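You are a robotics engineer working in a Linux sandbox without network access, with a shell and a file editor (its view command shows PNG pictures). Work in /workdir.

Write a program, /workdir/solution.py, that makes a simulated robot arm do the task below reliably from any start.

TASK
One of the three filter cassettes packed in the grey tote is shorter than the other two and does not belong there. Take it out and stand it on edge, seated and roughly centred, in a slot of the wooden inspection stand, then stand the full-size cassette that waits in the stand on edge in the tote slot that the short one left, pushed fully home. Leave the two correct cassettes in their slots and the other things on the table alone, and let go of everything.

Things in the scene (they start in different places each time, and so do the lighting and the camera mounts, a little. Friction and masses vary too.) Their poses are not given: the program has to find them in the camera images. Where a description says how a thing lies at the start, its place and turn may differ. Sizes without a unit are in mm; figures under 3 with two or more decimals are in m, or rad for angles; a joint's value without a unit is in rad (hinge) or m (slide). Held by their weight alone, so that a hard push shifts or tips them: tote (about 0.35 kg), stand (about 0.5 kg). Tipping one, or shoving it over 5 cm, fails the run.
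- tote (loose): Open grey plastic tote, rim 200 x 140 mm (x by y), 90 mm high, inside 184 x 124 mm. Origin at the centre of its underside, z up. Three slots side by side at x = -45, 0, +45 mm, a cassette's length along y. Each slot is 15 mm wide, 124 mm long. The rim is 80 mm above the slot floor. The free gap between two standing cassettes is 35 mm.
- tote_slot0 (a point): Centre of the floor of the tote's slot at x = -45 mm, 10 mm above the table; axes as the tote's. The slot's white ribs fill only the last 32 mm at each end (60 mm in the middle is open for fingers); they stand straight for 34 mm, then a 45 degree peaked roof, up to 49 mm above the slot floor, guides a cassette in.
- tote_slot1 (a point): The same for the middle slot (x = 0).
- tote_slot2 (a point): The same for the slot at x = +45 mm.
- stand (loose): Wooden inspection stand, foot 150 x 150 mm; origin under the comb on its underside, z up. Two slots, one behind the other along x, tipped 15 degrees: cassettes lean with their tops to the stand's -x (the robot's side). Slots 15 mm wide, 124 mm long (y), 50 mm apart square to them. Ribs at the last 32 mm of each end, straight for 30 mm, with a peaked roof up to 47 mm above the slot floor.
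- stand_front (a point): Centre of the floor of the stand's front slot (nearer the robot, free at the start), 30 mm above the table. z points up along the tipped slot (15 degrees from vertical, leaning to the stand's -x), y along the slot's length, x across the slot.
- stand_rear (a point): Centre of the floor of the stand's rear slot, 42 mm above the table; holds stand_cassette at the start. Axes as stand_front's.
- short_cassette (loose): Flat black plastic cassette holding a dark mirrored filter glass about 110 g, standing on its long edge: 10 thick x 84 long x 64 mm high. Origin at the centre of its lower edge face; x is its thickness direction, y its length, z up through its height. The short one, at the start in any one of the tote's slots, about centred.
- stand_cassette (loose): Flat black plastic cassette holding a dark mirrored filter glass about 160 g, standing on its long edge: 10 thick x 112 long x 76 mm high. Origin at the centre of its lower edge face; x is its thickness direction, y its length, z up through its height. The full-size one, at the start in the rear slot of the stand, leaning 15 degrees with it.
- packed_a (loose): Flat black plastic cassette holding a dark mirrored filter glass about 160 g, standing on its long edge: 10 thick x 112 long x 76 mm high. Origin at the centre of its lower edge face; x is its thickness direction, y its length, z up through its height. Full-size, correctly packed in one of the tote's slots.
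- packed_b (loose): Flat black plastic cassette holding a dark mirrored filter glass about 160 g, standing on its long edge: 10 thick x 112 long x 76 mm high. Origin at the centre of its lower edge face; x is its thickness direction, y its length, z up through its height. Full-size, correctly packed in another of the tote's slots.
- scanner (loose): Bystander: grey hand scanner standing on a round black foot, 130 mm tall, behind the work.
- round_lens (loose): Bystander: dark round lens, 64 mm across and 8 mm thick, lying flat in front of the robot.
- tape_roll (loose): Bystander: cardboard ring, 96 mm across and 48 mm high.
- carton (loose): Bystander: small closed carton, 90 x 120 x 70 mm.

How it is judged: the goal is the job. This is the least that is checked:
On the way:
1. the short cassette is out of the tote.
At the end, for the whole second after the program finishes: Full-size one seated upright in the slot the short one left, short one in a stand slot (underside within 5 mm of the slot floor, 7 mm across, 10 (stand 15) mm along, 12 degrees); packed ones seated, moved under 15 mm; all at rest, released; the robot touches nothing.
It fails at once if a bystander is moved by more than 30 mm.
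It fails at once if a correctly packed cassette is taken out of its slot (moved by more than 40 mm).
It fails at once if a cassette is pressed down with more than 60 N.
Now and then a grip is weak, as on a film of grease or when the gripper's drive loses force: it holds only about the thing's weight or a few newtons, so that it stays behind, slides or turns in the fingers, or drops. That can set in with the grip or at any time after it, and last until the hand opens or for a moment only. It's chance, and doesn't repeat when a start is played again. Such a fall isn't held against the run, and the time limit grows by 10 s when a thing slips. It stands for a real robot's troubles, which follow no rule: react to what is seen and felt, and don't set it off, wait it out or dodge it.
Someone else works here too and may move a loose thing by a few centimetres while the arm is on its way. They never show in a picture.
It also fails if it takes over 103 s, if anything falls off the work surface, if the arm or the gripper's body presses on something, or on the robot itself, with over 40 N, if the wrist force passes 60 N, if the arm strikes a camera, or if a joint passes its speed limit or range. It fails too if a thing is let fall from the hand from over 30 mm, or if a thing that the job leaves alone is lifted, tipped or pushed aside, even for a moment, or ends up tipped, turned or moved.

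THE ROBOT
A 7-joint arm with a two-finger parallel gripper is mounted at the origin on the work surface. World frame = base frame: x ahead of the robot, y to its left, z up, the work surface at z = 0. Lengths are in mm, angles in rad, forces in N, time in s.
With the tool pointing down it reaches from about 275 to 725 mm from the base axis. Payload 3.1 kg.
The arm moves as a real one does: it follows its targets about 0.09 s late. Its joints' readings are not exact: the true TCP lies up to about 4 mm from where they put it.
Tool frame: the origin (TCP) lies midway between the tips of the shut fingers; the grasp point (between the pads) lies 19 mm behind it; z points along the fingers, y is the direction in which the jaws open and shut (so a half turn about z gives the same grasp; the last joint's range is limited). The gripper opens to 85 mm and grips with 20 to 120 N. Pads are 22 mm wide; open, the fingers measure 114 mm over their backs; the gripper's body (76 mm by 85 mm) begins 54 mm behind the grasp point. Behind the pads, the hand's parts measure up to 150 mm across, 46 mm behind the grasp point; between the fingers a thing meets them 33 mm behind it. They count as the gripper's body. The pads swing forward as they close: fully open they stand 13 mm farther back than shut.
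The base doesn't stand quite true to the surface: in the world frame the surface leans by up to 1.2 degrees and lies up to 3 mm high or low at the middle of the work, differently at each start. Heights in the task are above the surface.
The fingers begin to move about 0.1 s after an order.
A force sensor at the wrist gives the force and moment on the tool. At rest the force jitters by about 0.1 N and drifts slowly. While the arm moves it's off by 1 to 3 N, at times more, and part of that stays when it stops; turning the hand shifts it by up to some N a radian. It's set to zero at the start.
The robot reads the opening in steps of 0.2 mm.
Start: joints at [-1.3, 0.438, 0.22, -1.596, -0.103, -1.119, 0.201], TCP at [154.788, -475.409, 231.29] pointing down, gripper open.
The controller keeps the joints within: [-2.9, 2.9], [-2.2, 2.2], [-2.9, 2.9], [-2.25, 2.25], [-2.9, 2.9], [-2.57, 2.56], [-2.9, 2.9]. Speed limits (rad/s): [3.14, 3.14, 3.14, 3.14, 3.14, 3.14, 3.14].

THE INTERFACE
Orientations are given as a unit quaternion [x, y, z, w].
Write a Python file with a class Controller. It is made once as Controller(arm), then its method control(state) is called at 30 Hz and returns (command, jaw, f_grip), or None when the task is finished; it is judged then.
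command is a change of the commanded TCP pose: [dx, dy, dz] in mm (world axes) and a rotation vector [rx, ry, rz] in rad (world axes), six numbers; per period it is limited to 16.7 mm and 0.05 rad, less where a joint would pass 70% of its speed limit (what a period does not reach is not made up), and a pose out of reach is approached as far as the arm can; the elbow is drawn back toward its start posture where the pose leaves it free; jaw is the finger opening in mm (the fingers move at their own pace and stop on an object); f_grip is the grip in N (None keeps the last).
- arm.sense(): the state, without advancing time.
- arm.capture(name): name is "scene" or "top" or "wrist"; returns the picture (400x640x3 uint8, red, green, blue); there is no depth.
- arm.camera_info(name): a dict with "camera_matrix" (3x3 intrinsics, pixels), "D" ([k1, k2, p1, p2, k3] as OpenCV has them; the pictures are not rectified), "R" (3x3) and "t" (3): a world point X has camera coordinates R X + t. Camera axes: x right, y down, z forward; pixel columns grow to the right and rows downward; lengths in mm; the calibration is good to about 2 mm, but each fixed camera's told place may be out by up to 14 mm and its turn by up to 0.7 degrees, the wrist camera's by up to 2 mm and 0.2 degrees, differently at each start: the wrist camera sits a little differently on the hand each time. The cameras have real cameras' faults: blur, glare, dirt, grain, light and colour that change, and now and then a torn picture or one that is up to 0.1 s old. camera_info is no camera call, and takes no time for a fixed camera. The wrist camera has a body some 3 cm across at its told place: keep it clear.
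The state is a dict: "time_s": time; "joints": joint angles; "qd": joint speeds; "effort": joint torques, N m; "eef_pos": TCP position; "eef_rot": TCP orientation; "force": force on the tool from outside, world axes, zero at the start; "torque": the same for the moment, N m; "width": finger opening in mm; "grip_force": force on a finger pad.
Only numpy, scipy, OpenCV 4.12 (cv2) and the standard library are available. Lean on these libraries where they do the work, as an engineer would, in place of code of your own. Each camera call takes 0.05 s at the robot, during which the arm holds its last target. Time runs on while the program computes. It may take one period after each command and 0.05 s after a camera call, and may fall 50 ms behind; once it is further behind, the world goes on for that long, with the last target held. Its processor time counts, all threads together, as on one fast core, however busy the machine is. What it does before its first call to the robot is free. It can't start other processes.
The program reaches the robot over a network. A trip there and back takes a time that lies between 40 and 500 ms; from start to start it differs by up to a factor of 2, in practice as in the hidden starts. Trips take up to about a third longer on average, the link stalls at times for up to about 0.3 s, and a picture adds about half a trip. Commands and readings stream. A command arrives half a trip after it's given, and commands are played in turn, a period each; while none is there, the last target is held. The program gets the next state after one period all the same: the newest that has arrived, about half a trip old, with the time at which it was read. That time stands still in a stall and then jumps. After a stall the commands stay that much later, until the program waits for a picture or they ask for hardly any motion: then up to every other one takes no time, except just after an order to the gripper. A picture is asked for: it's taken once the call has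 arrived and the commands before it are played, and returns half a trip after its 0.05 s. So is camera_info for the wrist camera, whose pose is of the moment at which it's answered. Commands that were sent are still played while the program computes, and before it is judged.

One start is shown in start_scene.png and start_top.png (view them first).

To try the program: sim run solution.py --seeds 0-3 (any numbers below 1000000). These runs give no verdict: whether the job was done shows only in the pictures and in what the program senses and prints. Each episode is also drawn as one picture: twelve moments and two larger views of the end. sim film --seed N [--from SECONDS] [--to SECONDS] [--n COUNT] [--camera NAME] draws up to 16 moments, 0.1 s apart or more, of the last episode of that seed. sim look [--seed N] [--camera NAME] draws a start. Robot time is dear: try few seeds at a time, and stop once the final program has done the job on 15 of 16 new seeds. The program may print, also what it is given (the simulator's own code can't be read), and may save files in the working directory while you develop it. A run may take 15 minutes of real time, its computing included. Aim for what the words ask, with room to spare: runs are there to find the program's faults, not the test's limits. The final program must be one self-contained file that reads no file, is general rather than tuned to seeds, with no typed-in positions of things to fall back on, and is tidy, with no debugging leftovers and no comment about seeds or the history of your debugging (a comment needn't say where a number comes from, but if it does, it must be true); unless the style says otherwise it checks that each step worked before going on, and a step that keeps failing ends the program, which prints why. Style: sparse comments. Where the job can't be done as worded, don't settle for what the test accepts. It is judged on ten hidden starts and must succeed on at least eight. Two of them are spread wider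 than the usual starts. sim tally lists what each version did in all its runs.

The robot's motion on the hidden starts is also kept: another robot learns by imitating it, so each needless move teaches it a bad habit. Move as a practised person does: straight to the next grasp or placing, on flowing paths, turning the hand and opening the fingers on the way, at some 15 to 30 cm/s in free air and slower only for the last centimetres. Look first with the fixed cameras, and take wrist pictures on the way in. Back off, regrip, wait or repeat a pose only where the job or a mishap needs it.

View /workdir/start_scene.png

View /workdir/start_top.png

```bash
cd /workdir; ls -la; sim --help; sim run --help; sim look --help; sim film --help; nproc; python3 -V; python3 -c "import cv2,scipy,numpy;print(cv2.__version__,scipy.__version__,numpy.__version__)"
```

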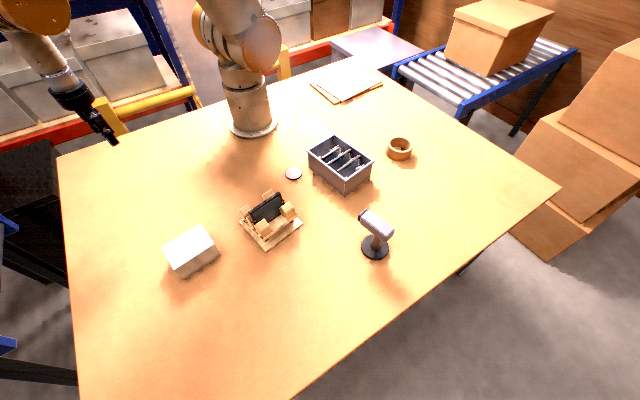

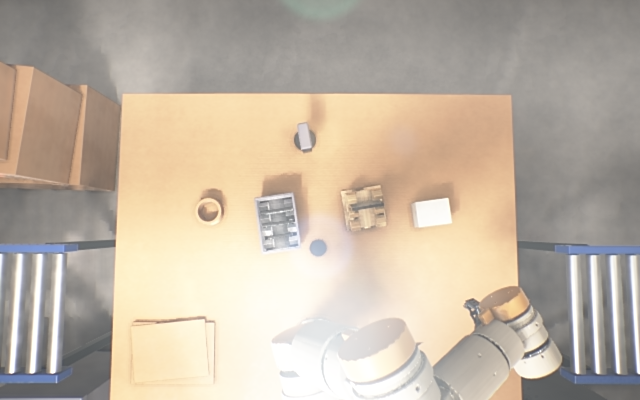

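```text
total 604
drwxr-xr-x  3 agent agent   4096 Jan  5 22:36 .
drwxr-xr-x 23 root  root    4096 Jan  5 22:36 ..
drwxr-xr-x  2 agent agent   4096 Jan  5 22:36 pics
-rw-r--r--  1 agent agent 379410 Jan  1  1970 start_scene.png
-rw-r--r--  1 agent agent 222756 Jan  1  1970 start_top.png
usage: sim [-h] {run,look,film,tally} ...

positional arguments:
  {run,look,film,tally}

options:
  -h, --help            show this help message and exit
usage: sim run [-h] [--seeds SEEDS] [--film] program

positional arguments:
  program

options:
  -h, --help     show this help message and exit
  --seeds SEEDS
  --film
usage: sim look [-h] [--seed SEED] [--camera CAMERA]

options:
  -h, --help       show this help message and exit
  --seed SEED
  --camera CAMERA
usage: sim film [-h] [--seed SEED] [--from START] [--to STOP] [--n N]
                [--camera CAMERA]

options:
  -h, --help       show this help message and exit
  --seed SEED
  --from START
  --to STOP
  --n N
  --camera CAMERA
4
Python 3.13.15
4.12.0 1.16.1 2.3.5
```

```bash
cd /workdir; sim tally; for s in 1 2 3; do sim look --seed $s; done; sim look --seed 1 --camera wrist; sim look --seed 1 --camera top; ls pics; which sim; python3 -c "import matplotlib; print(1)"
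```

```text
no runs yet
picture: /workdir/pics/look_1.png
picture: /workdir/pics/look_2.png
picture: /workdir/pics/look_3.png
picture: /workdir/pics/look_4.png
picture: /workdir/pics/look_5.png
look_1.png
look_2.png
look_3.png
look_4.png
look_5.png
/bin/sim
Traceback (most recent call last):
  File "<string>", line 1, in <module>
    import matplotlib; print(1)
    ^^^^^^^^^^^^^^^^^
ModuleNotFoundError: No module named 'matplotlib'
```

View /workdir/pics/look_1.png

View /workdir/pics/look_2.png

View /workdir/pics/look_4.png

View /workdir/pics/look_5.png

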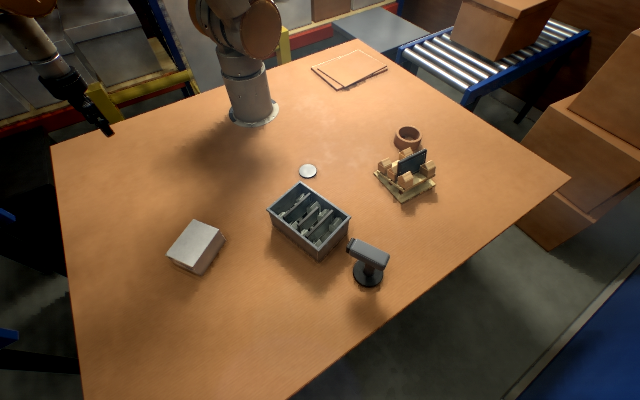

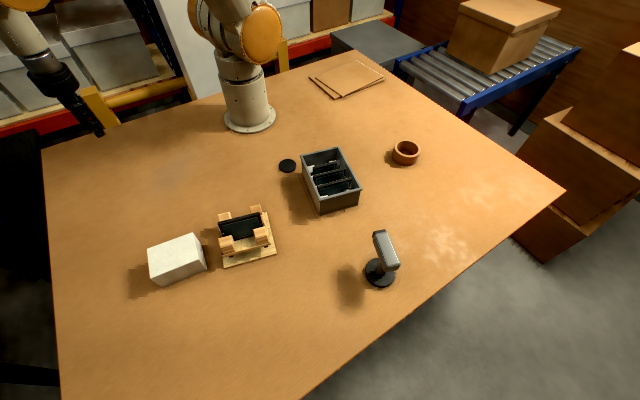

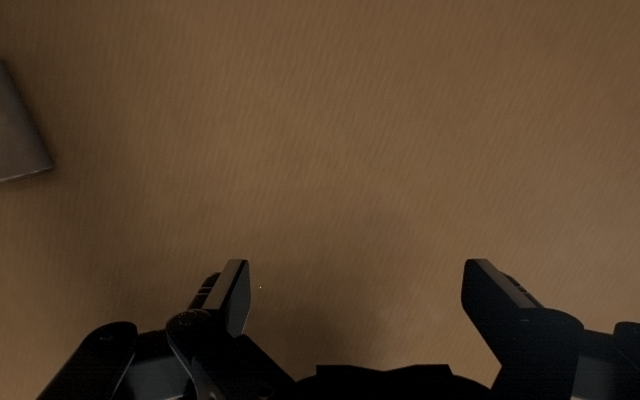

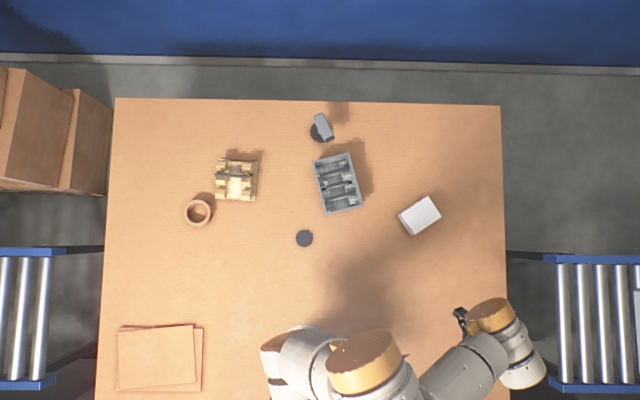

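```bash
cd /workdir; mkdir -p data dev; cat > dev/probe0.py <<'E'
import numpy as np, cv2, pickle, os, time
class Controller:
    def __init__(s, arm):
        s.arm=arm
    def control(s, st):
        d={'state':st}
        for n in ('top','scene','wrist'):
            t0=s.arm.sense()['time_s']
            im=s.arm.capture(n); t1=s.arm.sense()['time_s']
            ci=s.arm.camera_info(n); t2=s.arm.sense()['time_s']
            d[n]=(im,ci); print(n,t0,t1,t2)
        tag='%d'%(abs(d['top'][1]['t'][0])*1e4)
        pickle.dump(d,open('data/p0_%s.pkl'%tag,'wb'))
        print('TAG',tag)
        print(st); 
        for n in ('top','scene','wrist'): print(n,d[n][1])
        return None
E
sim run dev/probe0.py --seeds 0-1; ls data pics
```

```text
seed 0: ran (4.75 s)
  peaks (forces smoothed over 0.04 s; joint_speed as a share of its limit): {'wrist_N': 0.23, 'joint_speed': 0.0}
  printed:
    top 0.0 0.6083 0.6083
    scene 0.6083 1.5333 1.5333
    wrist 1.5333 2.4667 3.0583
    TAG 332226
    {'time_s': 0.0, 'joints': array([-1.29955018,  0.43796347,  0.2205996 , -1.60169877, -0.10167491,
           -1.11943503,  0.20131672]), 'qd': array([-0.00497637, -0.00147769, -0.0039332 , -0.00043653, -0.00082426,
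            0.00216025,  0.00053973]), 'effort': array([-8.40523711e-01, -8.68660626e+01, -3.25044519e+00,  2.10795412e+01,
           -1.87784254e+00,  3.02391243e-02,  3.25595811e-02]), 'eef_pos': array([ 154.43391705, -472.36354052,  229.37535336]), 'eef_rot': array([ 0.80947065, -0.58715198, -0.00238155, -0.00203863]), 'force': array([0., 0., 0.]), 'torque': array([-0.00190081, -0.00122952, -0.00285913]), 'grip_force': 0.0, 'width': 85.47}
    top {'camera_matrix': array([[391.81,   0.  , 319.48],
           [  0.  , 391.29, 198.18],
           [  0.  ,   0.  ,   1.  ]]), 'D': array([-0.05131,  0.06301, -0.00028,  0.00131, -0.0217 ]), 'R': array([[ 0.00537976, -0.9999159 , -0.01180072],
           [-0.99543404, -0.00423026, -0.09535818],
           [ 0.09530024,  0.01225984, -0.99537308]]), 't': array([ -33.22264335,  564.17393691, 1434.39437876])}
    scene {'camera_matrix': array([[276.77777778,   0.        , 319.5       ],
           [  0.        , 276.77777778, 199.5       ],
           [  0.        ,   0.        ,   1.        ]]), 'D': array([0.0016, 0.    , 0.    , 0.    , 0.    ]), 'R': array([[ 0.53027682,  0.84766924,  0.01622802],
           [ 0.66982731, -0.40713664, -0.62094374],
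           [-0.51974788,  0.34014204, -0.78368714]]), 't': array([-261.22583586, -343.84152567, 1220.09282934])}
    wrist {'camera_matrix': array([[359.62222222,   0.        , 319.5       ],
           [  0.        , 360.91111111, 199.5       ],
           [  0.        ,   0.        ,   1.        ]]), 'D': array([-0.06536,  0.06   ,  0.     ,  0.     ,  0.     ]), 'R': array([[-9.50583656e-01, -3.10468538e-01, -6.35118743e-06],
           [-2.98169988e-01,  9.12922605e-01,  2.78687955e-01],
           [-8.65180438e-02,  2.64918108e-01, -9.60381707e-01]]), 't': array([ 16.87991137, 440.45225078, 515.30990457])}
seed 1: ran (4.4 s)
  peaks (forces smoothed over 0.04 s; joint_speed as a share of its limit): {'wrist_N': 0.21, 'joint_speed': 0.0}
  printed:
    top 0.0 0.5583 0.5583
    scene 0.5583 1.4583 1.4583
    wrist 1.4583 2.2083 2.8667
    TAG 358824
    {'time_s': 0.0, 'joints': array([-1.29977866,  0.43797821,  0.22046966, -1.59584296, -0.10170712,
           -1.11941582,  0.20129484]), 'qd': array([-4.73382486e-03, -7.24033720e-04, -1.59075264e-03,  1.85173210e-03,
            6.90106846e-05,  1.29069864e-03,  5.93646079e-04]), 'effort': array([ 6.86181608e-01, -8.74168639e+01, -2.77340017e+00,  3.05232373e+01,
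           -1.79033903e+00, -3.30089438e-02,  3.19537453e-02]), 'eef_pos': array([ 155.42970359, -475.07700599,  231.09821368]), 'eef_rot': array([ 8.09224986e-01, -5.87498443e-01,  1.95933117e-04, -6.80508899e-04]), 'force': array([0., 0., 0.]), 'torque': array([ 0.00282141, -0.00645526,  0.00190986]), 'grip_force': 0.0, 'width': 85.47}
    top {'camera_matrix': array([[391.81,   0.  , 319.48],
           [  0.  , 391.29, 198.18],
           [  0.  ,   0.  ,   1.  ]]), 'D': array([-0.05131,  0.06301, -0.00028,  0.00131, -0.0217 ]), 'R': array([[ 0.01485037, -0.99976781,  0.01561368],
           [-0.99643062, -0.01609497, -0.08286724],
           [ 0.0830993 , -0.01432734, -0.99643827]]), 't': array([ -35.8824391 ,  557.12094328, 1414.50096666])}
    scene {'camera_matrix': array([[276.77777778,   0.        , 319.5       ],
           [  0.        , 276.77777778, 199.5       ],
           [  0.        ,   0.        ,   1.        ]]), 'D': array([0.0016, 0.    , 0.    , 0.    , 0.    ]), 'R': array([[ 0.54754386,  0.83660014, -0.01720281],
           [ 0.67432947, -0.45332591, -0.58290255],
           [-0.49545483,  0.30756435, -0.81235994]]), 't': array([-284.21558109, -385.10058655, 1185.22850116])}
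    wrist {'camera_matrix': array([[359.62222222,   0.        , 319.5       ],
           [  0.        , 360.91111111, 199.5       ],
           [  0.        ,   0.        ,   1.        ]]), 'D': array([-0.06536,  0.06   ,  0.     ,  0.     ,  0.     ]), 'R': array([[-9.50855034e-01, -3.09635231e-01, -8.53017317e-04],
           [-2.98092799e-01,  9.14657364e-01,  2.73024890e-01],
           [-8.37579061e-02,  2.59861369e-01, -9.62006591e-01]]), 't': array([ 17.62468487, 444.91444328, 515.37855978])}
2 run
data:
p0_332226.pkl
p0_358824.pkl

pics:
look_1.png
look_2.png
look_3.png
look_4.png
look_5.png
```

```bash
cd /workdir; cat > dev/a.py <<'E'
import pickle,glob,numpy as np,cv2
from scipy.spatial.transform import Rotation as Rot
np.set_printoptions(precision=3,suppress=True)
ims=[]
for f in sorted(glob.glob('data/p0_*')):
    d=pickle.load(open(f,'rb'));s=d['state']
    Rt=Rot.from_quat(s['eef_rot']).as_matrix()
    for n in ('top','scene'):
        c=d[n][1];print(n,-c['R'].T@c['t'])
    c=d['wrist'][1];print(Rt.T@(-c['R'].T@c['t']-s['eef_pos']),'\n',c['R']@Rt)
    c=d['top'][1]
    X,Y=np.meshgrid(np.arange(800,250,-1.),np.arange(500,-500,-1.),indexing='ij')
    P=np.stack([X,Y,0*X+60],-1).reshape(-1,3)
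    uv=cv2.projectPoints(P,cv2.Rodrigues(c['R'])[0],c['t'],c['camera_matrix'],c['D'])[0].reshape(*X.shape,2).astype('f4')
    ims.append(cv2.remap(d['top'][0],uv,None,cv2.INTER_CUBIC))
cv2.imwrite('pics/a.png',np.vstack(ims)[...,::-1])
E
python3 dev/a.py
```

View /workdir/pics/a.png

```text
top [ 425.079  -48.419 1481.164]
scene [1002.977 -333.562  746.904]
[  68.752  -16.799 -143.194] 
 [[-0.     1.    -0.   ]
 [-0.962 -0.    -0.273]
 [-0.273  0.     0.962]]
top [ 438.121   -6.641 1456.19 ]
scene [1002.532 -301.335  733.467]
[  68.798  -16.802 -143.253] 
 [[-0.     1.    -0.   ]
 [-0.962 -0.    -0.273]
 [-0.273  0.     0.962]]
```

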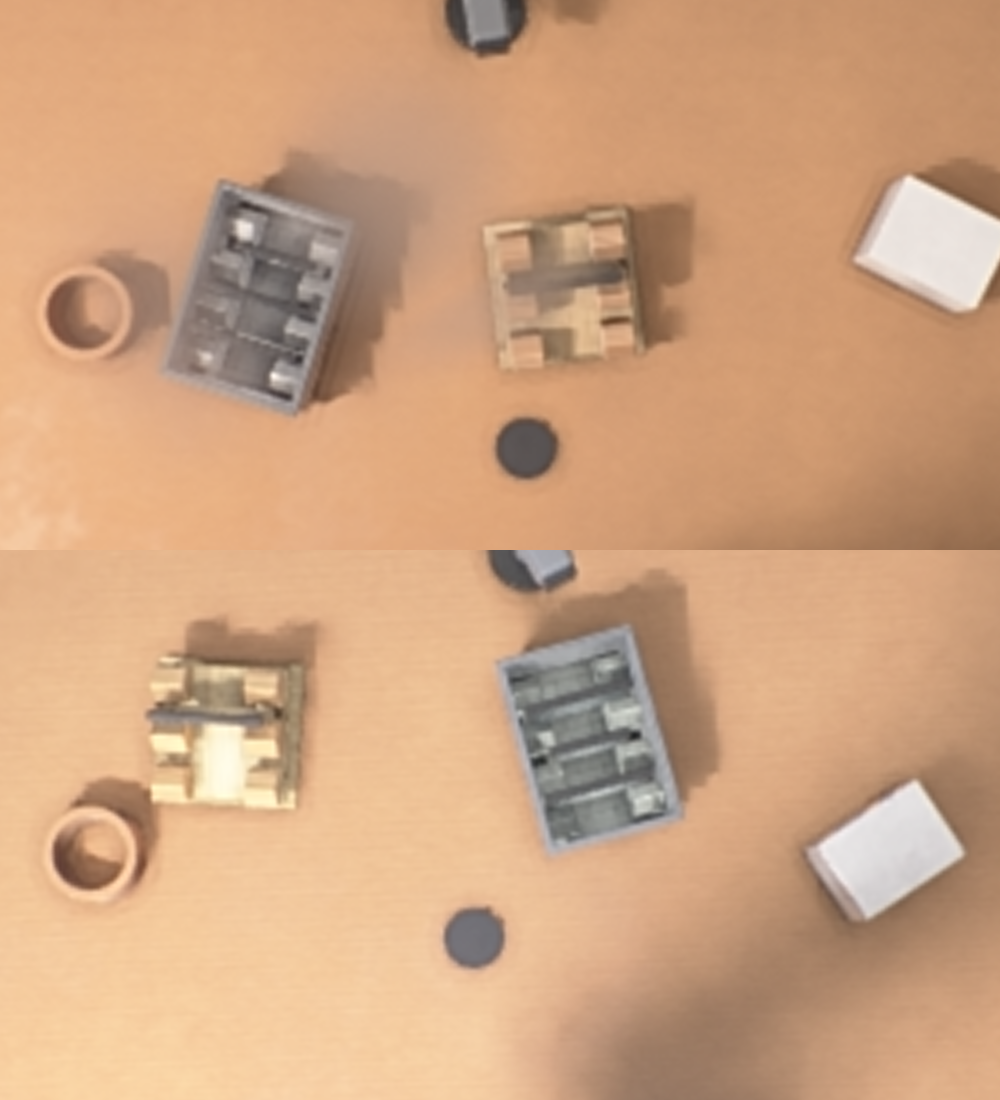

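```bash
cd /workdir; cat > dev/probe1.py <<'E'
import numpy as np, cv2, pickle
from scipy.spatial.transform import Rotation as Rot
def H(yaw,tilt=0,pitch=0,side=-1):
    return Rot.from_euler('z',yaw,degrees=True)*Rot.from_euler('y',-tilt,degrees=True)*Rot.from_euler('z',90*side,degrees=True)*Rot.from_euler('x',np.pi)*Rot.from_euler('y',pitch,degrees=True)
class Controller:
    def __init__(s, arm):
        s.arm=arm; s.g=s.run(); s.log=[]; s.pics=[]; s.jaw=85
    def control(s, st):
        s.st=st
        r=next(s.g,None)
        s.log.append((st,s.p.copy(),s.R.as_quat(),s.jaw))
        if r is None: pickle.dump((s.log,s.pics),open('data/p1_%s.pkl'%s.tag,'wb'))
        return r
    def move(s,p,R,v=250):
        p0,R0=s.p.copy(),s.R; rv=(R*R0.inv()).as_rotvec()
        n=int(30*max(np.linalg.norm(p-p0)/v*1.5,np.linalg.norm(rv)/1.0*1.5,.3))
        for i in range(1,n+1):
            u=i/n;u=u*u*(3-2*u)
            q=p0+(p-p0)*u;Q=Rot.from_rotvec(rv*u)*R0
            c=np.r_[q-s.p,(Q*s.R.inv()).as_rotvec()];s.p,s.R=q,Q
            yield c,s.jaw,40
    def pic(s):
        for i in range(8): yield np.zeros(6),s.jaw,40
        im=s.arm.capture('wrist'); st=s.arm.sense()
        s.pics.append((im,st,s.p.copy(),s.R.as_quat()))
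        print(round(st['time_s'],2),(st['eef_pos']-s.p).round(2),np.degrees((Rot.from_quat(st['eef_rot'])*s.R.inv()).as_rotvec()).round(2),st['joints'].round(2),st['force'].round(1),st['width'])
    def run(s):
        s.p=s.st['eef_pos'].copy(); s.R=Rot.from_quat(s.st['eef_rot'])
        s.tag='%d'%(abs(s.arm.camera_info('top')['t'][0])*1e4)
        T,S={'332226':((503,242,-17),(510,-62,8)),'358824':((610,-88,15),(618,283,-2))}[s.tag]
        s.jaw=32
        def at(F,dx,dy,z): return np.array([F[0],F[1],0])+Rot.from_euler('z',F[2],degrees=True).apply([dx,dy,z])
        for p,R in [(at(T,0,0,190),H(T[2])),(at(T,0,0,140),H(T[2])),(at(T,0,45,140),H(T[2])),
                    (at(S,-50,0,200),H(S[2],15)),(at(S,-40,40,150),H(S[2],15)),(at(S,30,40,150),H(S[2],-20)),(at(S,0,-20,150),H(S[2],0,-30)),(at(S,-30,0,160),H(S[2]+80,0))]:
            yield from s.move(p,R); yield from s.pic()
E
sim run dev/probe1.py --seeds 0-1
cat > dev/a.py <<'E'
import pickle,glob,numpy as np,cv2
for k,f in enumerate(sorted(glob.glob('data/p1_*'))):
    log,pics=pickle.load(open(f,'rb'))
    I=[p[0] for p in pics]
    cv2.imwrite('pics/a%d.png'%k,np.vstack([np.hstack(I[i:i+2]) for i in range(0,8,2)])[...,::-1])
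E
python3 dev/a.py
```

View /workdir/pics/a0.png

View /workdir/pics/a1.png

```text
seed 0: ran (23.09 s)
  peaks (forces smoothed over 0.04 s; joint_speed as a share of its limit): {'wrist_N': 4.22, 'joint_speed': 0.58}
  printed:
    5.73 [ 0.43 -3.02  1.97] [-0.35  0.11 -0.04] [ 0.31  0.57  0.37 -1.5  -0.23 -1.12  2.59] [ 1.4 -0.9 -0.1] 32.004999999999995
    7.29 [ 0.06 -3.3   1.02] [-0.38  0.22 -0.08] [ 0.33  0.64  0.33 -1.55 -0.24 -1.    2.6 ] [ 1.3 -0.4 -0.4] 32.004999999999995
    8.74 [ 0.95 -3.8   2.26] [-0.36  0.05 -0.09] [ 0.38  0.7   0.35 -1.43 -0.26 -1.06  2.66] [ 1.2 -0.7 -0.1] 32.004999999999995
    12.23 [ 0.22 -3.82  2.43] [-0.35 -0.09 -0.24] [-0.19  0.26  0.14 -2.01  0.01 -0.61  1.36] [0.2 0.2 0.1] 32.004999999999995
    13.82 [ 0.69 -3.68  1.79] [-0.38  0.   -0.15] [-0.04  0.37  0.09 -2.08 -0.03 -0.44  1.5 ] [ 0.6 -0.1  0.1] 32.004999999999995
    15.99 [-0.51 -2.84  1.27] [-0.35  0.08  0.11] [-0.11  0.87  0.39 -1.12 -0.28 -1.56  1.69] [-0.3  0.4 -0.7] 32.004999999999995
    18.05 [ 0.41 -3.66  2.35] [-0.36 -0.05 -0.07] [-0.64  0.74  0.47 -1.37  0.17 -1.3   1.12] [ 0.6 -0.1  1.4] 32.004999999999995
    21.48 [ 0.18 -3.23  2.5 ] [-0.11 -0.39  0.  ] [-0.32  0.45  0.39 -1.83 -0.22 -0.9   0.21] [-3.2 -0.8 -0.3] 32.004999999999995
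seed 1: ran (21.31 s)
  peaks (forces smoothed over 0.04 s; joint_speed as a share of its limit): {'wrist_N': 3.5, 'joint_speed': 0.72}
  printed:
    4.51 [-0.4  -0.8   0.35] [-0.14  0.04  0.01] [-0.28  0.7   0.41 -1.27 -0.28 -1.23  1.44] [-0.4  0.1 -0.5] 32.004999999999995
    5.88 [-0.64 -0.05 -0.71] [ 0.01  0.14 -0.03] [-0.26  0.76  0.37 -1.32 -0.28 -1.12  1.45] [-0.2  0.2  0.2] 32.004999999999995
    7.22 [-1.38  0.86  0.95] [-0.11  0.08  0.11] [-0.18  0.72  0.35 -1.39 -0.26 -1.08  1.51] [-0.2 -0.5 -0.2] 32.004999999999995
    10.56 [-0.79 -0.33  0.3 ] [-0.04  0.06 -0.  ] [ 0.55  0.62  0.14 -1.47 -0.33 -0.87  2.45] [-0.7 -0.1  0.1] 32.004999999999995
    11.97 [-0.58 -0.4  -0.18] [-0.04  0.12 -0.02] [ 0.59  0.75  0.15 -1.41 -0.38 -0.83  2.53] [-0.7 -0.6  0.1] 32.004999999999995
    14.1 [-20.99   9.87  -4.68] [ -0.63 -11.11   2.07] [ 0.18  1.18  1.37 -0.55 -1.09 -1.92  2.34] [-0.5  0.2 -0.1] 32.004999999999995
    16.18 [-19.62   9.83  -1.91] [ -1.84 -10.52  -3.74] [-0.3   0.6   0.88 -1.86 -0.21 -0.47  2.18] [-0.9 -0.9 -0.5] 32.004999999999995
    19.71 [-19.86  10.22  -3.65] [10.35 -3.61  1.93] [ 0.01  0.64  0.76 -1.57 -0.39 -0.94  1.02] [0.5 1.4 0. ] 32.004999999999995
seed 0 drawn, picture: /workdir/pics/film_4_0.png
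seed 1 drawn, picture: /workdir/pics/film_4_1.png
2 run
```

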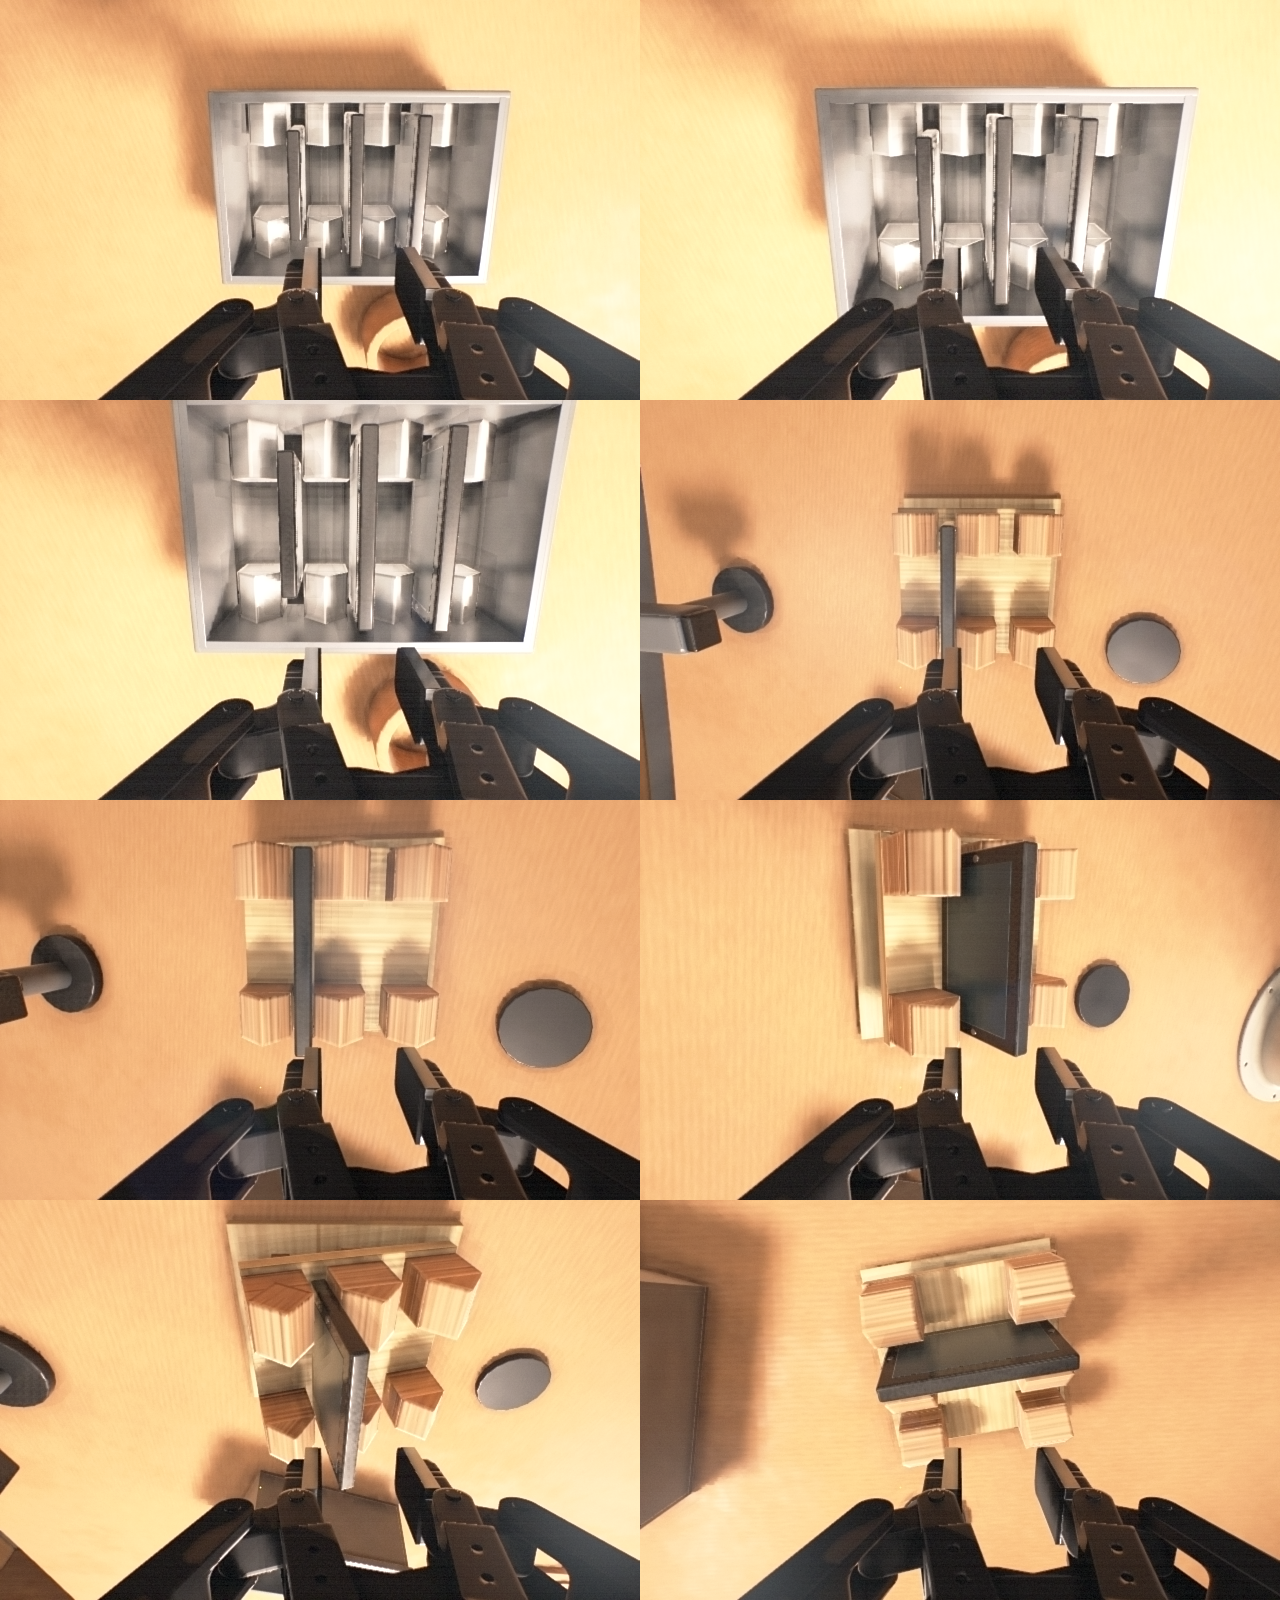

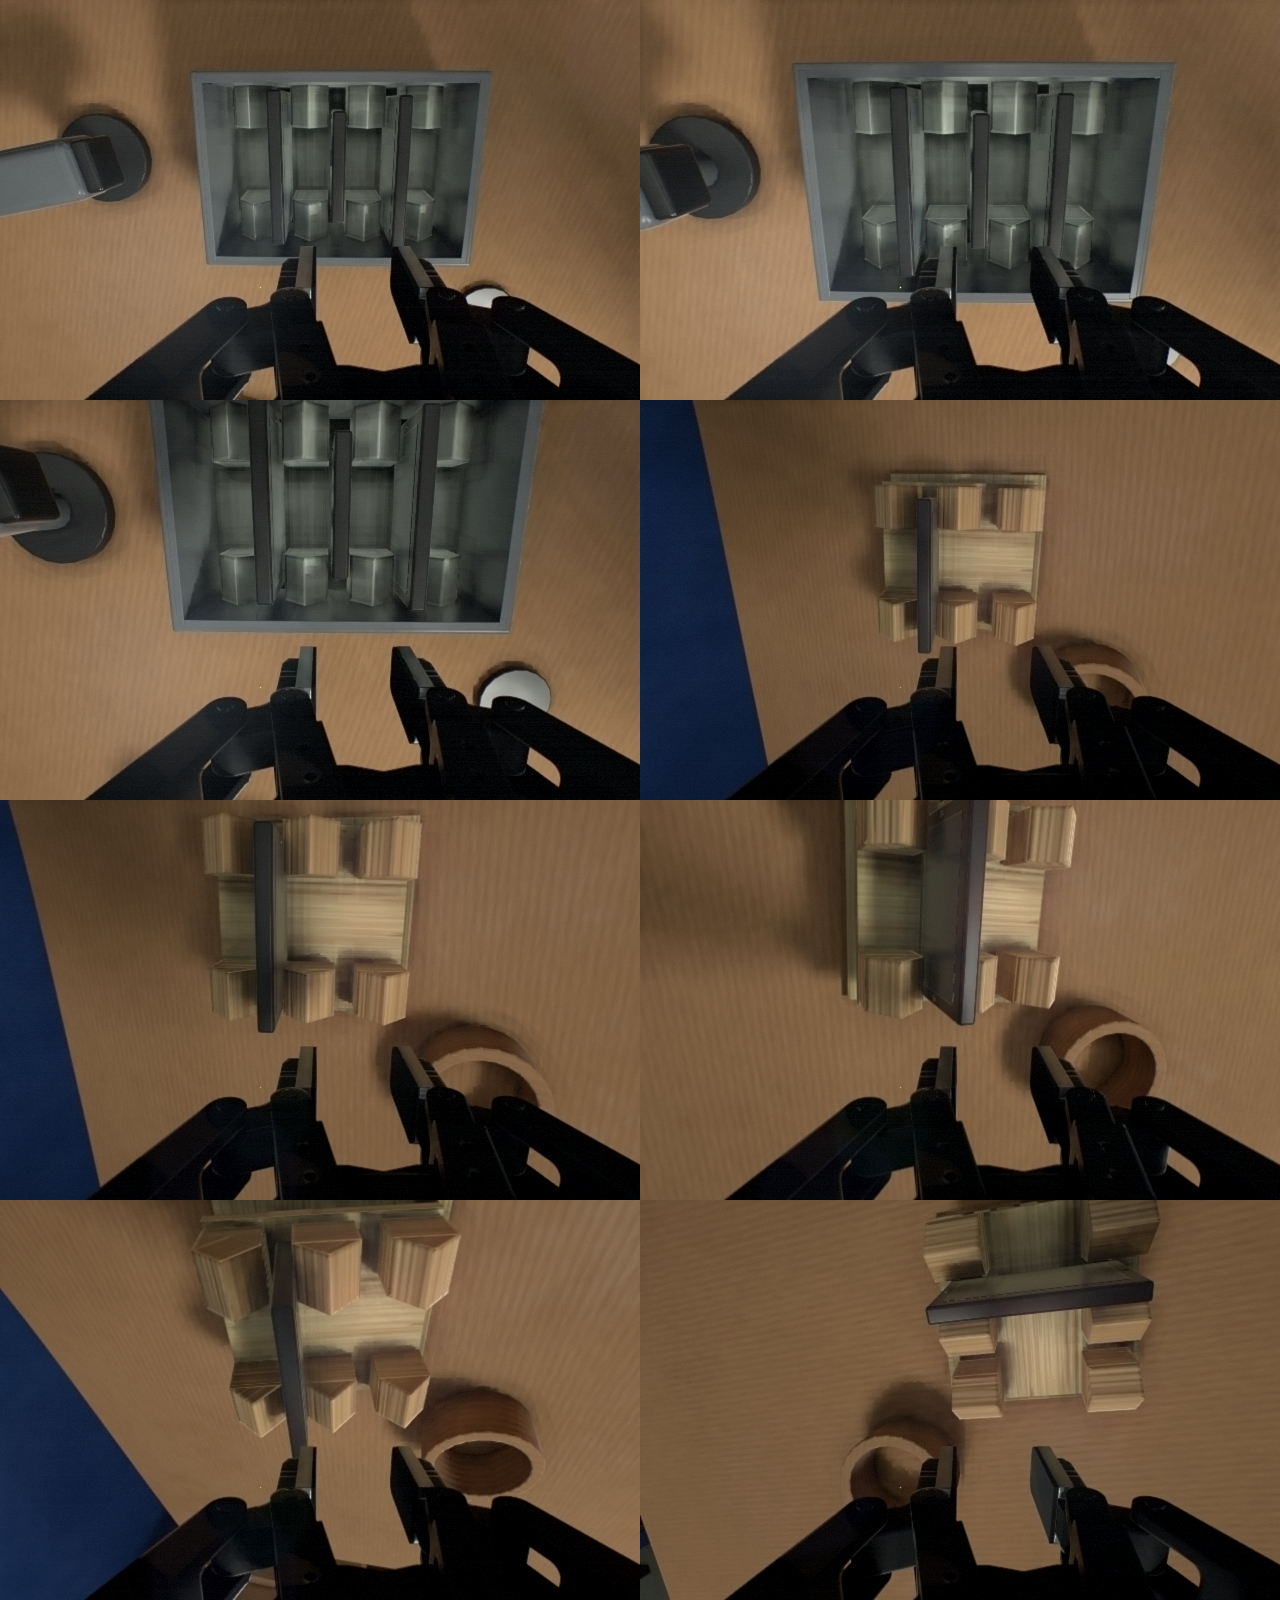

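```bash
cd /workdir; ls data dev; cat > dev/kin.py <<'E'
import pickle,glob,numpy as np
from scipy.spatial.transform import Rotation as Rot
from scipy.optimize import least_squares
np.set_printoptions(precision=3,suppress=True,linewidth=170)
for f in sorted(glob.glob('data/p1_*')):
    log,pics=pickle.load(open(f,'rb'))
    Q=np.array([l[0]['joints'] for l in log])[::4];P=np.array([l[0]['eef_pos'] for l in log])[::4];O=Rot.from_quat([l[0]['eef_rot'] for l in log][::4])
    def fk(x,sg):
        R=Rot.identity(len(Q));p=np.zeros((len(Q),3))
        for i,a in enumerate('zyzyzyz'):
            R=R*Rot.from_euler(a,Q[:,i]*sg[i]); p=p+R.apply([x[2*i],0,x[2*i+1]])
        return p,R
    sg=[1,1,1,-1,1,-1,1]
    r=least_squares(lambda x:np.r_[(fk(x,sg)[0]-P).ravel(),x*1e-4],np.zeros(14))
    print(r.x.reshape(7,2).T,np.abs(r.fun).max(),(fk(r.x,sg)[1].inv()*O).as_rotvec()[::40])
    for i,l in enumerate(log[:215]):
        if i<24 or i%5==0: print(i,round(l[0]['time_s'],3),l[0]['eef_pos'],l[1],l[0]['force'].round(1),l[0]['width'])
E
python3 dev/kin.py
```

View /workdir/pics/film_4_0.png

```text
data:
p0_332226.pkl
p0_358824.pkl
p1_332226.pkl
p1_358824.pkl

dev:
a.py
probe0.py
probe1.py
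[[ -23.078  188.681 -157.413    1.54    59.524  -25.738   -6.663]
 [ 407.172  276.908  168.593  358.697    4.778   31.617  324.291]] 33.65950242712583 [[-0.    -0.     3.141]
 [-0.    -0.     3.141]
 [ 0.    -0.     3.141]]
0 0.0 [ 154.434 -472.364  229.375] [ 154.485 -472.259  229.37 ] [0. 0. 0.] 85.47
1 0.0 [ 154.434 -472.364  229.375] [ 154.637 -471.948  229.352] [0. 0. 0.] 85.47
2 0.0 [ 154.434 -472.364  229.375] [ 154.888 -471.434  229.324] [0. 0. 0.] 85.47
3 0.0 [ 154.434 -472.364  229.375] [ 155.237 -470.718  229.285] [0. 0. 0.] 85.47
4 0.0 [ 154.434 -472.364  229.375] [ 155.683 -469.805  229.234] [0. 0. 0.] 85.47
5 0.0 [ 154.434 -472.364  229.375] [ 156.223 -468.696  229.173] [0. 0. 0.] 85.47
6 0.0 [ 154.434 -472.364  229.375] [ 156.858 -467.396  229.102] [0. 0. 0.] 85.47
7 0.0 [ 154.434 -472.364  229.375] [ 157.585 -465.906  229.019] [0. 0. 0.] 85.47
8 0.0 [ 154.434 -472.364  229.375] [ 158.402 -464.231  228.927] [0. 0. 0.] 85.47
9 0.0 [ 154.434 -472.364  229.375] [ 159.309 -462.372  228.825] [0. 0. 0.] 85.47
10 0.0 [ 154.434 -472.364  229.375] [ 160.304 -460.333  228.712] [0. 0. 0.] 85.47
11 0.033 [ 154.299 -472.405  229.391] [ 161.386 -458.116  228.59 ] [ 0.  -0.1 -0.1] 85.47
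12 0.067 [ 154.261 -472.405  229.383] [ 162.552 -455.725  228.458] [-0.1 -0.  -0.1] 85.47
13 0.1 [ 154.362 -472.374  229.376] [ 163.803 -453.163  228.317] [-0.  -0.1  0. ] 85.47
14 0.133 [ 154.425 -472.365  229.381] [ 165.135 -450.432  228.167] [-0.  -0.2 -0.1] 85.47
15 0.167 [ 154.384 -472.386  229.401] [ 166.548 -447.536  228.007] [ 0.  -0.1  0.1] 85.47
16 0.2 [ 154.295 -472.392  229.395] [ 168.041 -444.476  227.838] [-0.5 -0.1 -0.2] 85.47
17 0.233 [ 154.326 -472.392  229.392] [ 169.612 -441.257  227.661] [-0.4 -0.2 -0.2] 85.47
18 0.333 [ 154.358 -472.39   229.406] [ 171.259 -437.881  227.475] [-0.3 -0.2 -0.2] 85.47
19 0.367 [ 154.307 -472.387  229.394] [ 172.981 -434.352  227.28 ] [-0.4 -0.4 -0.2] 85.47
20 0.4 [ 154.336 -472.376  229.39 ] [ 174.777 -430.671  227.077] [-0.2 -0.3  0.1] 85.47
21 0.433 [ 154.386 -472.384  229.395] [ 176.646 -426.842  226.866] [-0.3 -0.4 -0.2] 84.915
22 0.467 [ 154.389 -472.368  229.468] [ 178.585 -422.868  226.647] [-0.3 -0.3 -0.4] 80.845
23 0.483 [ 154.367 -472.388  229.583] [ 180.593 -418.752  226.42 ] [-0.1 -0.4 -0.6] 78.81
25 0.55 [ 154.477 -472.572  230.517] [ 184.812 -410.105  225.944] [-0.6 -0.8 -0.4] 69.745
30 0.717 [ 157.661 -467.108  230.883] [ 196.474 -386.205  224.626] [-0.8 -0.2 -0.6] 45.324999999999996
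35 0.858 [ 162.98  -457.53   230.373] [ 209.585 -359.336  223.145] [ 0.  -1.1 -0.2] 32.004999999999995
40 0.992 [ 169.003 -445.963  229.841] [ 223.964 -329.866  221.521] [-0.   0.1 -0.5] 32.004999999999995
45 1.158 [ 177.943 -427.954  228.89 ] [ 239.435 -298.16   219.773] [-0.2 -0.3 -0. ] 32.004999999999995
50 1.317 [ 187.912 -407.608  227.885] [ 255.817 -264.586  217.923] [-1.   0.  -0.7] 32.004999999999995
55 1.517 [ 202.473 -377.816  226.445] [ 272.932 -229.509  215.989] [ 0.   0.3 -0.1] 32.004999999999995
60 1.725 [ 219.724 -342.494  224.698] [ 290.602 -193.296  213.993] [ 0.2  0.4 -0.6] 32.004999999999995
65 1.892 [ 234.844 -311.554  223.145] [ 308.647 -156.314  211.955] [ 0.9  0.  -0.1] 32.004999999999995
70 2.008 [ 245.352 -288.989  222.024] [ 326.889 -118.928  209.894] [ 0.2 -0.5 -0.1] 32.004999999999995
75 2.242 [ 268.046 -241.436  219.577] [345.149 -81.506 207.832] [ 0.5 -0.6  0. ] 32.004999999999995
80 2.4 [ 284.874 -207.364  217.76 ] [363.247 -44.414 205.787] [ 0.3 -0.2 -0.9] 32.004999999999995
85 2.567 [ 303.082 -170.198  215.688] [381.006  -8.018 203.781] [ 0.6 -0.5  0.1] 32.004999999999995
90 2.65 [ 312.233 -151.13   214.579] [398.247  27.315 201.833] [ 0.6 -0.4 -0.3] 32.004999999999995
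95 2.817 [ 330.757 -113.365  213.249] [414.79   61.219 199.965] [ 0.8 -0.1 -0. ] 32.004999999999995
100 2.942 [342.461 -85.379 212.2  ] [430.457  93.328 198.195] [1.3 0.2 0. ] 32.004999999999995
105 3.108 [360.181 -48.649 209.831] [445.069 123.275 196.544] [ 1.4  0.4 -0.5] 32.004999999999995
110 3.392 [391.867  12.68  206.493] [458.448 150.693 195.033] [ 0.1 -0.7  0. ] 32.004999999999995
115 3.558 [408.611  47.034 204.566] [470.414 175.216 193.681] [ 1.3 -1.6 -0.6] 32.004999999999995
120 3.742 [426.062  82.889 202.53 ] [480.788 196.478 192.509] [ 0.5 -0.7 -0.3] 32.004999999999995
125 3.85 [435.8   102.939 201.364] [489.393 214.113 191.537] [ 1.3 -0.8  0.1] 32.004999999999995
130 4.017 [449.854 131.843 199.669] [496.048 227.753 190.785] [0.7 0.4 0.1] 32.004999999999995
135 4.142 [459.543 151.808 198.477] [500.576 237.032 190.274] [ 1.  -1.1 -0.5] 32.004999999999995
140 4.308 [471.196 175.821 197.031] [502.797 241.585 190.023] [ 1.2 -0.6 -0.7] 32.004999999999995
145 4.542 [484.757 203.802 195.31 ] [503. 242. 190.] [ 1.5  0.1 -0.4] 32.004999999999995
150 4.633 [489.154 212.656 194.801] [503. 242. 190.] [ 1.1 -0.5 -0.4] 32.004999999999995
155 5.908 [503.326 239.058 191.907] [503.   242.   160.85] [ 1.3 -0.6 -0.4] 32.004999999999995
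160 6.083 [503.345 238.775 191.885] [503. 242. 140.] [ 1.3 -0.4 -0.6] 32.004999999999995
165 6.233 [503.334 238.77  191.87 ] [503. 242. 140.] [ 1.3 -0.6 -0.4] 32.004999999999995
170 7.358 [503.144 238.814 141.331] [506.411 253.157 140.   ] [ 1.3 -0.7 -0.3] 32.004999999999995
175 7.433 [503.356 238.798 141.675] [515.706 283.558 140.   ] [ 1.4 -0.8 -0.3] 32.004999999999995
180 7.583 [503.441 238.87  141.877] [516.157 285.034 140.   ] [ 1.7 -0.7 -0.3] 32.004999999999995
185 7.85 [503.486 238.916 141.958] [516.118 284.785 140.042] [ 1.6 -0.6 -0.4] 32.004999999999995
190 8.875 [516.935 281.499 142.079] [514.821 276.542 141.439] [ 1.1 -0.7 -0.4] 32.004999999999995
195 8.958 [516.787 281.821 142.039] [511.913 258.051 144.573] [ 1.1 -0.7 -0.1] 32.004999999999995
200 9.267 [516.695 281.942 141.974] [507.698 231.246 149.117] [ 1.2 -0.7  0.1] 32.004999999999995
205 9.358 [516.529 282.069 141.931] [502.479 198.061 154.741] [ 1.2 -0.6 -0. ] 32.004999999999995
210 9.5 [516.529 280.502 141.842] [496.561 160.428 161.12 ] [1.7 0.1 0.1] 32.004999999999995
[[ 136.616 -212.82   243.584 -146.981  110.139   93.604  -17.243]
 [ 156.599  404.559  129.529   41.775  153.828  216.192  133.551]] 67.13520577510863 [[ 0.    -0.     3.141]
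 [ 0.    -0.     3.141]
 [ 0.    -0.     3.141]]
0 0.0 [ 155.43  -475.077  231.098] [ 155.548 -474.976  231.088] [0. 0. 0.] 85.47
1 0.0 [ 155.43  -475.077  231.098] [ 155.9   -474.676  231.056] [0. 0. 0.] 85.47
2 0.0 [ 155.43  -475.077  231.098] [ 156.482 -474.181  231.003] [0. 0. 0.] 85.47
3 0.0 [ 155.43  -475.077  231.098] [ 157.288 -473.495  230.93 ] [0. 0. 0.] 85.47
4 0.0 [ 155.43  -475.077  231.098] [ 158.315 -472.62   230.837] [0. 0. 0.] 85.47
5 0.0 [ 155.43  -475.077  231.098] [ 159.557 -471.562  230.725] [0. 0. 0.] 85.47
6 0.0 [ 155.43  -475.077  231.098] [ 161.012 -470.324  230.594] [0. 0. 0.] 85.47
7 0.0 [ 155.43  -475.077  231.098] [ 162.673 -468.909  230.443] [0. 0. 0.] 85.47
8 0.0 [ 155.43  -475.077  231.098] [ 164.537 -467.322  230.275] [0. 0. 0.] 85.47
9 0.0 [ 155.43  -475.077  231.098] [ 166.599 -465.566  230.088] [0. 0. 0.] 85.47
10 0.033 [ 155.305 -475.116  231.113] [ 168.854 -463.646  229.884] [-0.2 -0.1  0.1] 85.47
11 0.067 [ 155.282 -475.129  231.122] [ 171.299 -461.564  229.663] [-0.2 -0.   0. ] 85.47
12 0.1 [ 155.364 -475.116  231.128] [ 173.929 -459.324  229.426] [0. 0. 0.] 85.47
13 0.133 [ 155.449 -475.12   231.151] [ 176.739 -456.931  229.172] [-0.1  0.  -0. ] 85.47
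14 0.167 [ 155.381 -475.123  231.152] [ 179.725 -454.389  228.902] [-0.2  0.3  0.2] 85.47
15 0.2 [ 155.318 -475.15   231.16 ] [ 182.883 -451.7    228.616] [-0.2 -0.  -0.1] 85.47
16 0.292 [ 155.432 -475.14   231.171] [ 186.207 -448.869  228.316] [-0.1  0.1 -0.1] 85.47
17 0.325 [ 155.396 -475.15   231.171] [ 189.694 -445.9    228.   ] [-0.1  0.3 -0.1] 85.47
18 0.358 [ 155.357 -475.171  231.174] [ 193.339 -442.797  227.671] [ 0.   0.2 -0.1] 85.47
19 0.392 [ 155.353 -475.159  231.169] [ 197.137 -439.562  227.327] [-0.2  0.2 -0.4] 83.99
20 0.425 [ 155.385 -475.143  231.215] [ 201.085 -436.2    226.97 ] [-0.1  0.4 -0.2] 79.92
21 0.458 [ 155.398 -475.151  231.436] [ 205.178 -432.716  226.6  ] [-0.6  0.1 -0.3] 75.48
22 0.492 [ 155.764 -475.145  231.85 ] [ 209.41  -429.111  226.218] [-0.8  0.   0. ] 70.855
23 0.525 [ 156.821 -474.89   232.297] [ 213.779 -425.391  225.823] [-0.8  0.   0.6] 66.23
25 0.592 [ 160.132 -473.117  232.388] [ 222.906 -417.62   224.998] [-0.  -0.2  0.1] 56.61
30 0.767 [ 170.149 -462.93   230.458] [ 247.787 -396.432  222.748] [-0.2  0.4 -0.3] 32.19
35 0.917 [ 183.871 -451.098  229.078] [ 275.174 -373.112  220.272] [-0.7  0.3 -0.1] 32.004999999999995
40 1.083 [ 201.722 -435.988  227.601] [ 304.508 -348.133  217.62 ] [1.4 1.5 0.4] 32.004999999999995
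45 1.217 [ 213.259 -425.845  226.199] [ 335.234 -321.969  214.842] [-0.1 -0.1  0.1] 32.004999999999995
50 1.433 [ 243.352 -399.189  223.6  ] [ 366.795 -295.094  211.988] [ 0.7  0.8 -0.8] 32.004999999999995
55 1.558 [ 262.347 -383.234  222.145] [ 398.634 -267.983  209.11 ] [ 2.6  2.9 -0.1] 32.004999999999995
60 1.642 [ 264.942 -381.052  221.682] [ 430.195 -241.108  206.256] [-3.6 -1.7  0.2] 32.004999999999995
65 1.867 [ 303.449 -347.885  217.776] [ 460.921 -214.944  203.478] [0.1 0.5 1.6] 32.004999999999995
70 2.017 [ 331.436 -324.805  217.234] [ 490.256 -189.965  200.826] [-0.2 -0.  -0.4] 32.004999999999995
75 2.183 [ 360.633 -296.523  214.175] [ 517.642 -166.645  198.35 ] [-0.   0.8 -0.5] 32.004999999999995
80 2.425 [ 409.142 -258.506  210.064] [ 542.524 -145.457  196.101] [-0.  -0.4  0.1] 32.004999999999995
85 2.442 [ 412.262 -255.791  209.767] [ 564.345 -126.877  194.128] [-0.4 -0.1  0. ] 32.004999999999995
90 2.592 [ 440.255 -231.784  207.122] [ 582.547 -111.377  192.482] [-0.   1.  -0.2] 32.004999999999995
95 2.892 [ 493.612 -186.308  202.071] [596.575 -99.431 191.214] [-0.6  0.5  0.2] 32.004999999999995
100 3.058 [ 520.61  -163.295  199.477] [605.872 -91.515 190.373] [-0.4 -0.2 -0.3] 32.004999999999995
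105 3.258 [ 549.531 -138.595  196.631] [609.882 -88.101 190.011] [ 0.4  0.5 -0.4] 32.004999999999995
110 3.333 [ 559.223 -130.323  195.679] [610. -88. 190.] [-0.7  0.3 -0.7] 32.004999999999995
115 3.483 [ 576.411 -115.622  193.949] [610.    -88.    188.285] [ 0.5  0.4 -0.4] 32.004999999999995
120 4.692 [609.407 -88.718 190.242] [610.    -88.    152.963] [-0.5  0.1 -0.4] 32.004999999999995
125 4.858 [609.323 -88.599 190.182] [610. -88. 140.] [-0.4  0.3 -0.1] 32.004999999999995
130 4.967 [609.3   -88.552 190.16 ] [610. -88. 140.] [-0.4  0.1 -0.2] 32.004999999999995
135 5.983 [609.252 -88.111 139.119] [605.143 -69.874 140.   ] [-0.9 -0.   0. ] 32.004999999999995
140 6.1 [609.524 -88.074 139.822] [598.353 -44.533 140.   ] [-0.3  0.4  0.1] 32.004999999999995
145 6.258 [609.492 -88.349 140.267] [598.353 -44.533 140.   ] [-0.7  0.4  0. ] 32.004999999999995
150 7.258 [597.378 -43.362 141.225] [598.254 -43.46  140.196] [-0.3  0.   0. ] 32.004999999999995
155 7.367 [597.831 -43.692 141.435] [597.211 -32.134 142.259] [-0.5 -0.4  0.3] 32.004999999999995
160 7.533 [598.105 -44.269 141.612] [595.2   -10.288 146.24 ] [-0.5  0.   0. ] 32.004999999999995
165 7.858 [597.628 -44.747 140.26 ] [592.43   19.789 151.721] [0.2 0.  0.3] 32.004999999999995
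170 8.042 [598.593 -45.199 140.126] [589.113  55.811 158.284] [-0.2 -1.1  0.4] 32.004999999999995
175 8.208 [595.908 -29.097 140.839] [585.458  95.492 165.515] [-0.2  0.5 -1.1] 32.004999999999995
180 8.333 [594.77   -8.998 145.925] [581.678 136.545 172.996] [-0.1 -0.3  0.2] 32.004999999999995
185 8.533 [592.051  20.434 151.777] [577.982 176.684 180.309] [-0.9 -0.8 -0.1] 32.004999999999995
190 8.7 [588.645  58.189 158.787] [574.58  213.621 187.04 ] [-0.2 -0.4 -0.5] 32.004999999999995
195 8.867 [584.683  98.707 166.162] [571.684 245.07  192.771] [-1.  -0.8 -0.1] 32.004999999999995
200 9.033 [580.026 141.001 173.377] [569.504 268.744 197.084] [-0.5 -0.2 -0.3] 32.004999999999995
205 9.208 [575.168 182.721 180.502] [568.25  282.358 199.565] [-0.4  0.1  1.1] 32.004999999999995
210 9.35 [569.819 213.05  185.214] [568.03  284.745 200.   ] [-1.3 -0.5 -0.1] 32.004999999999995
```

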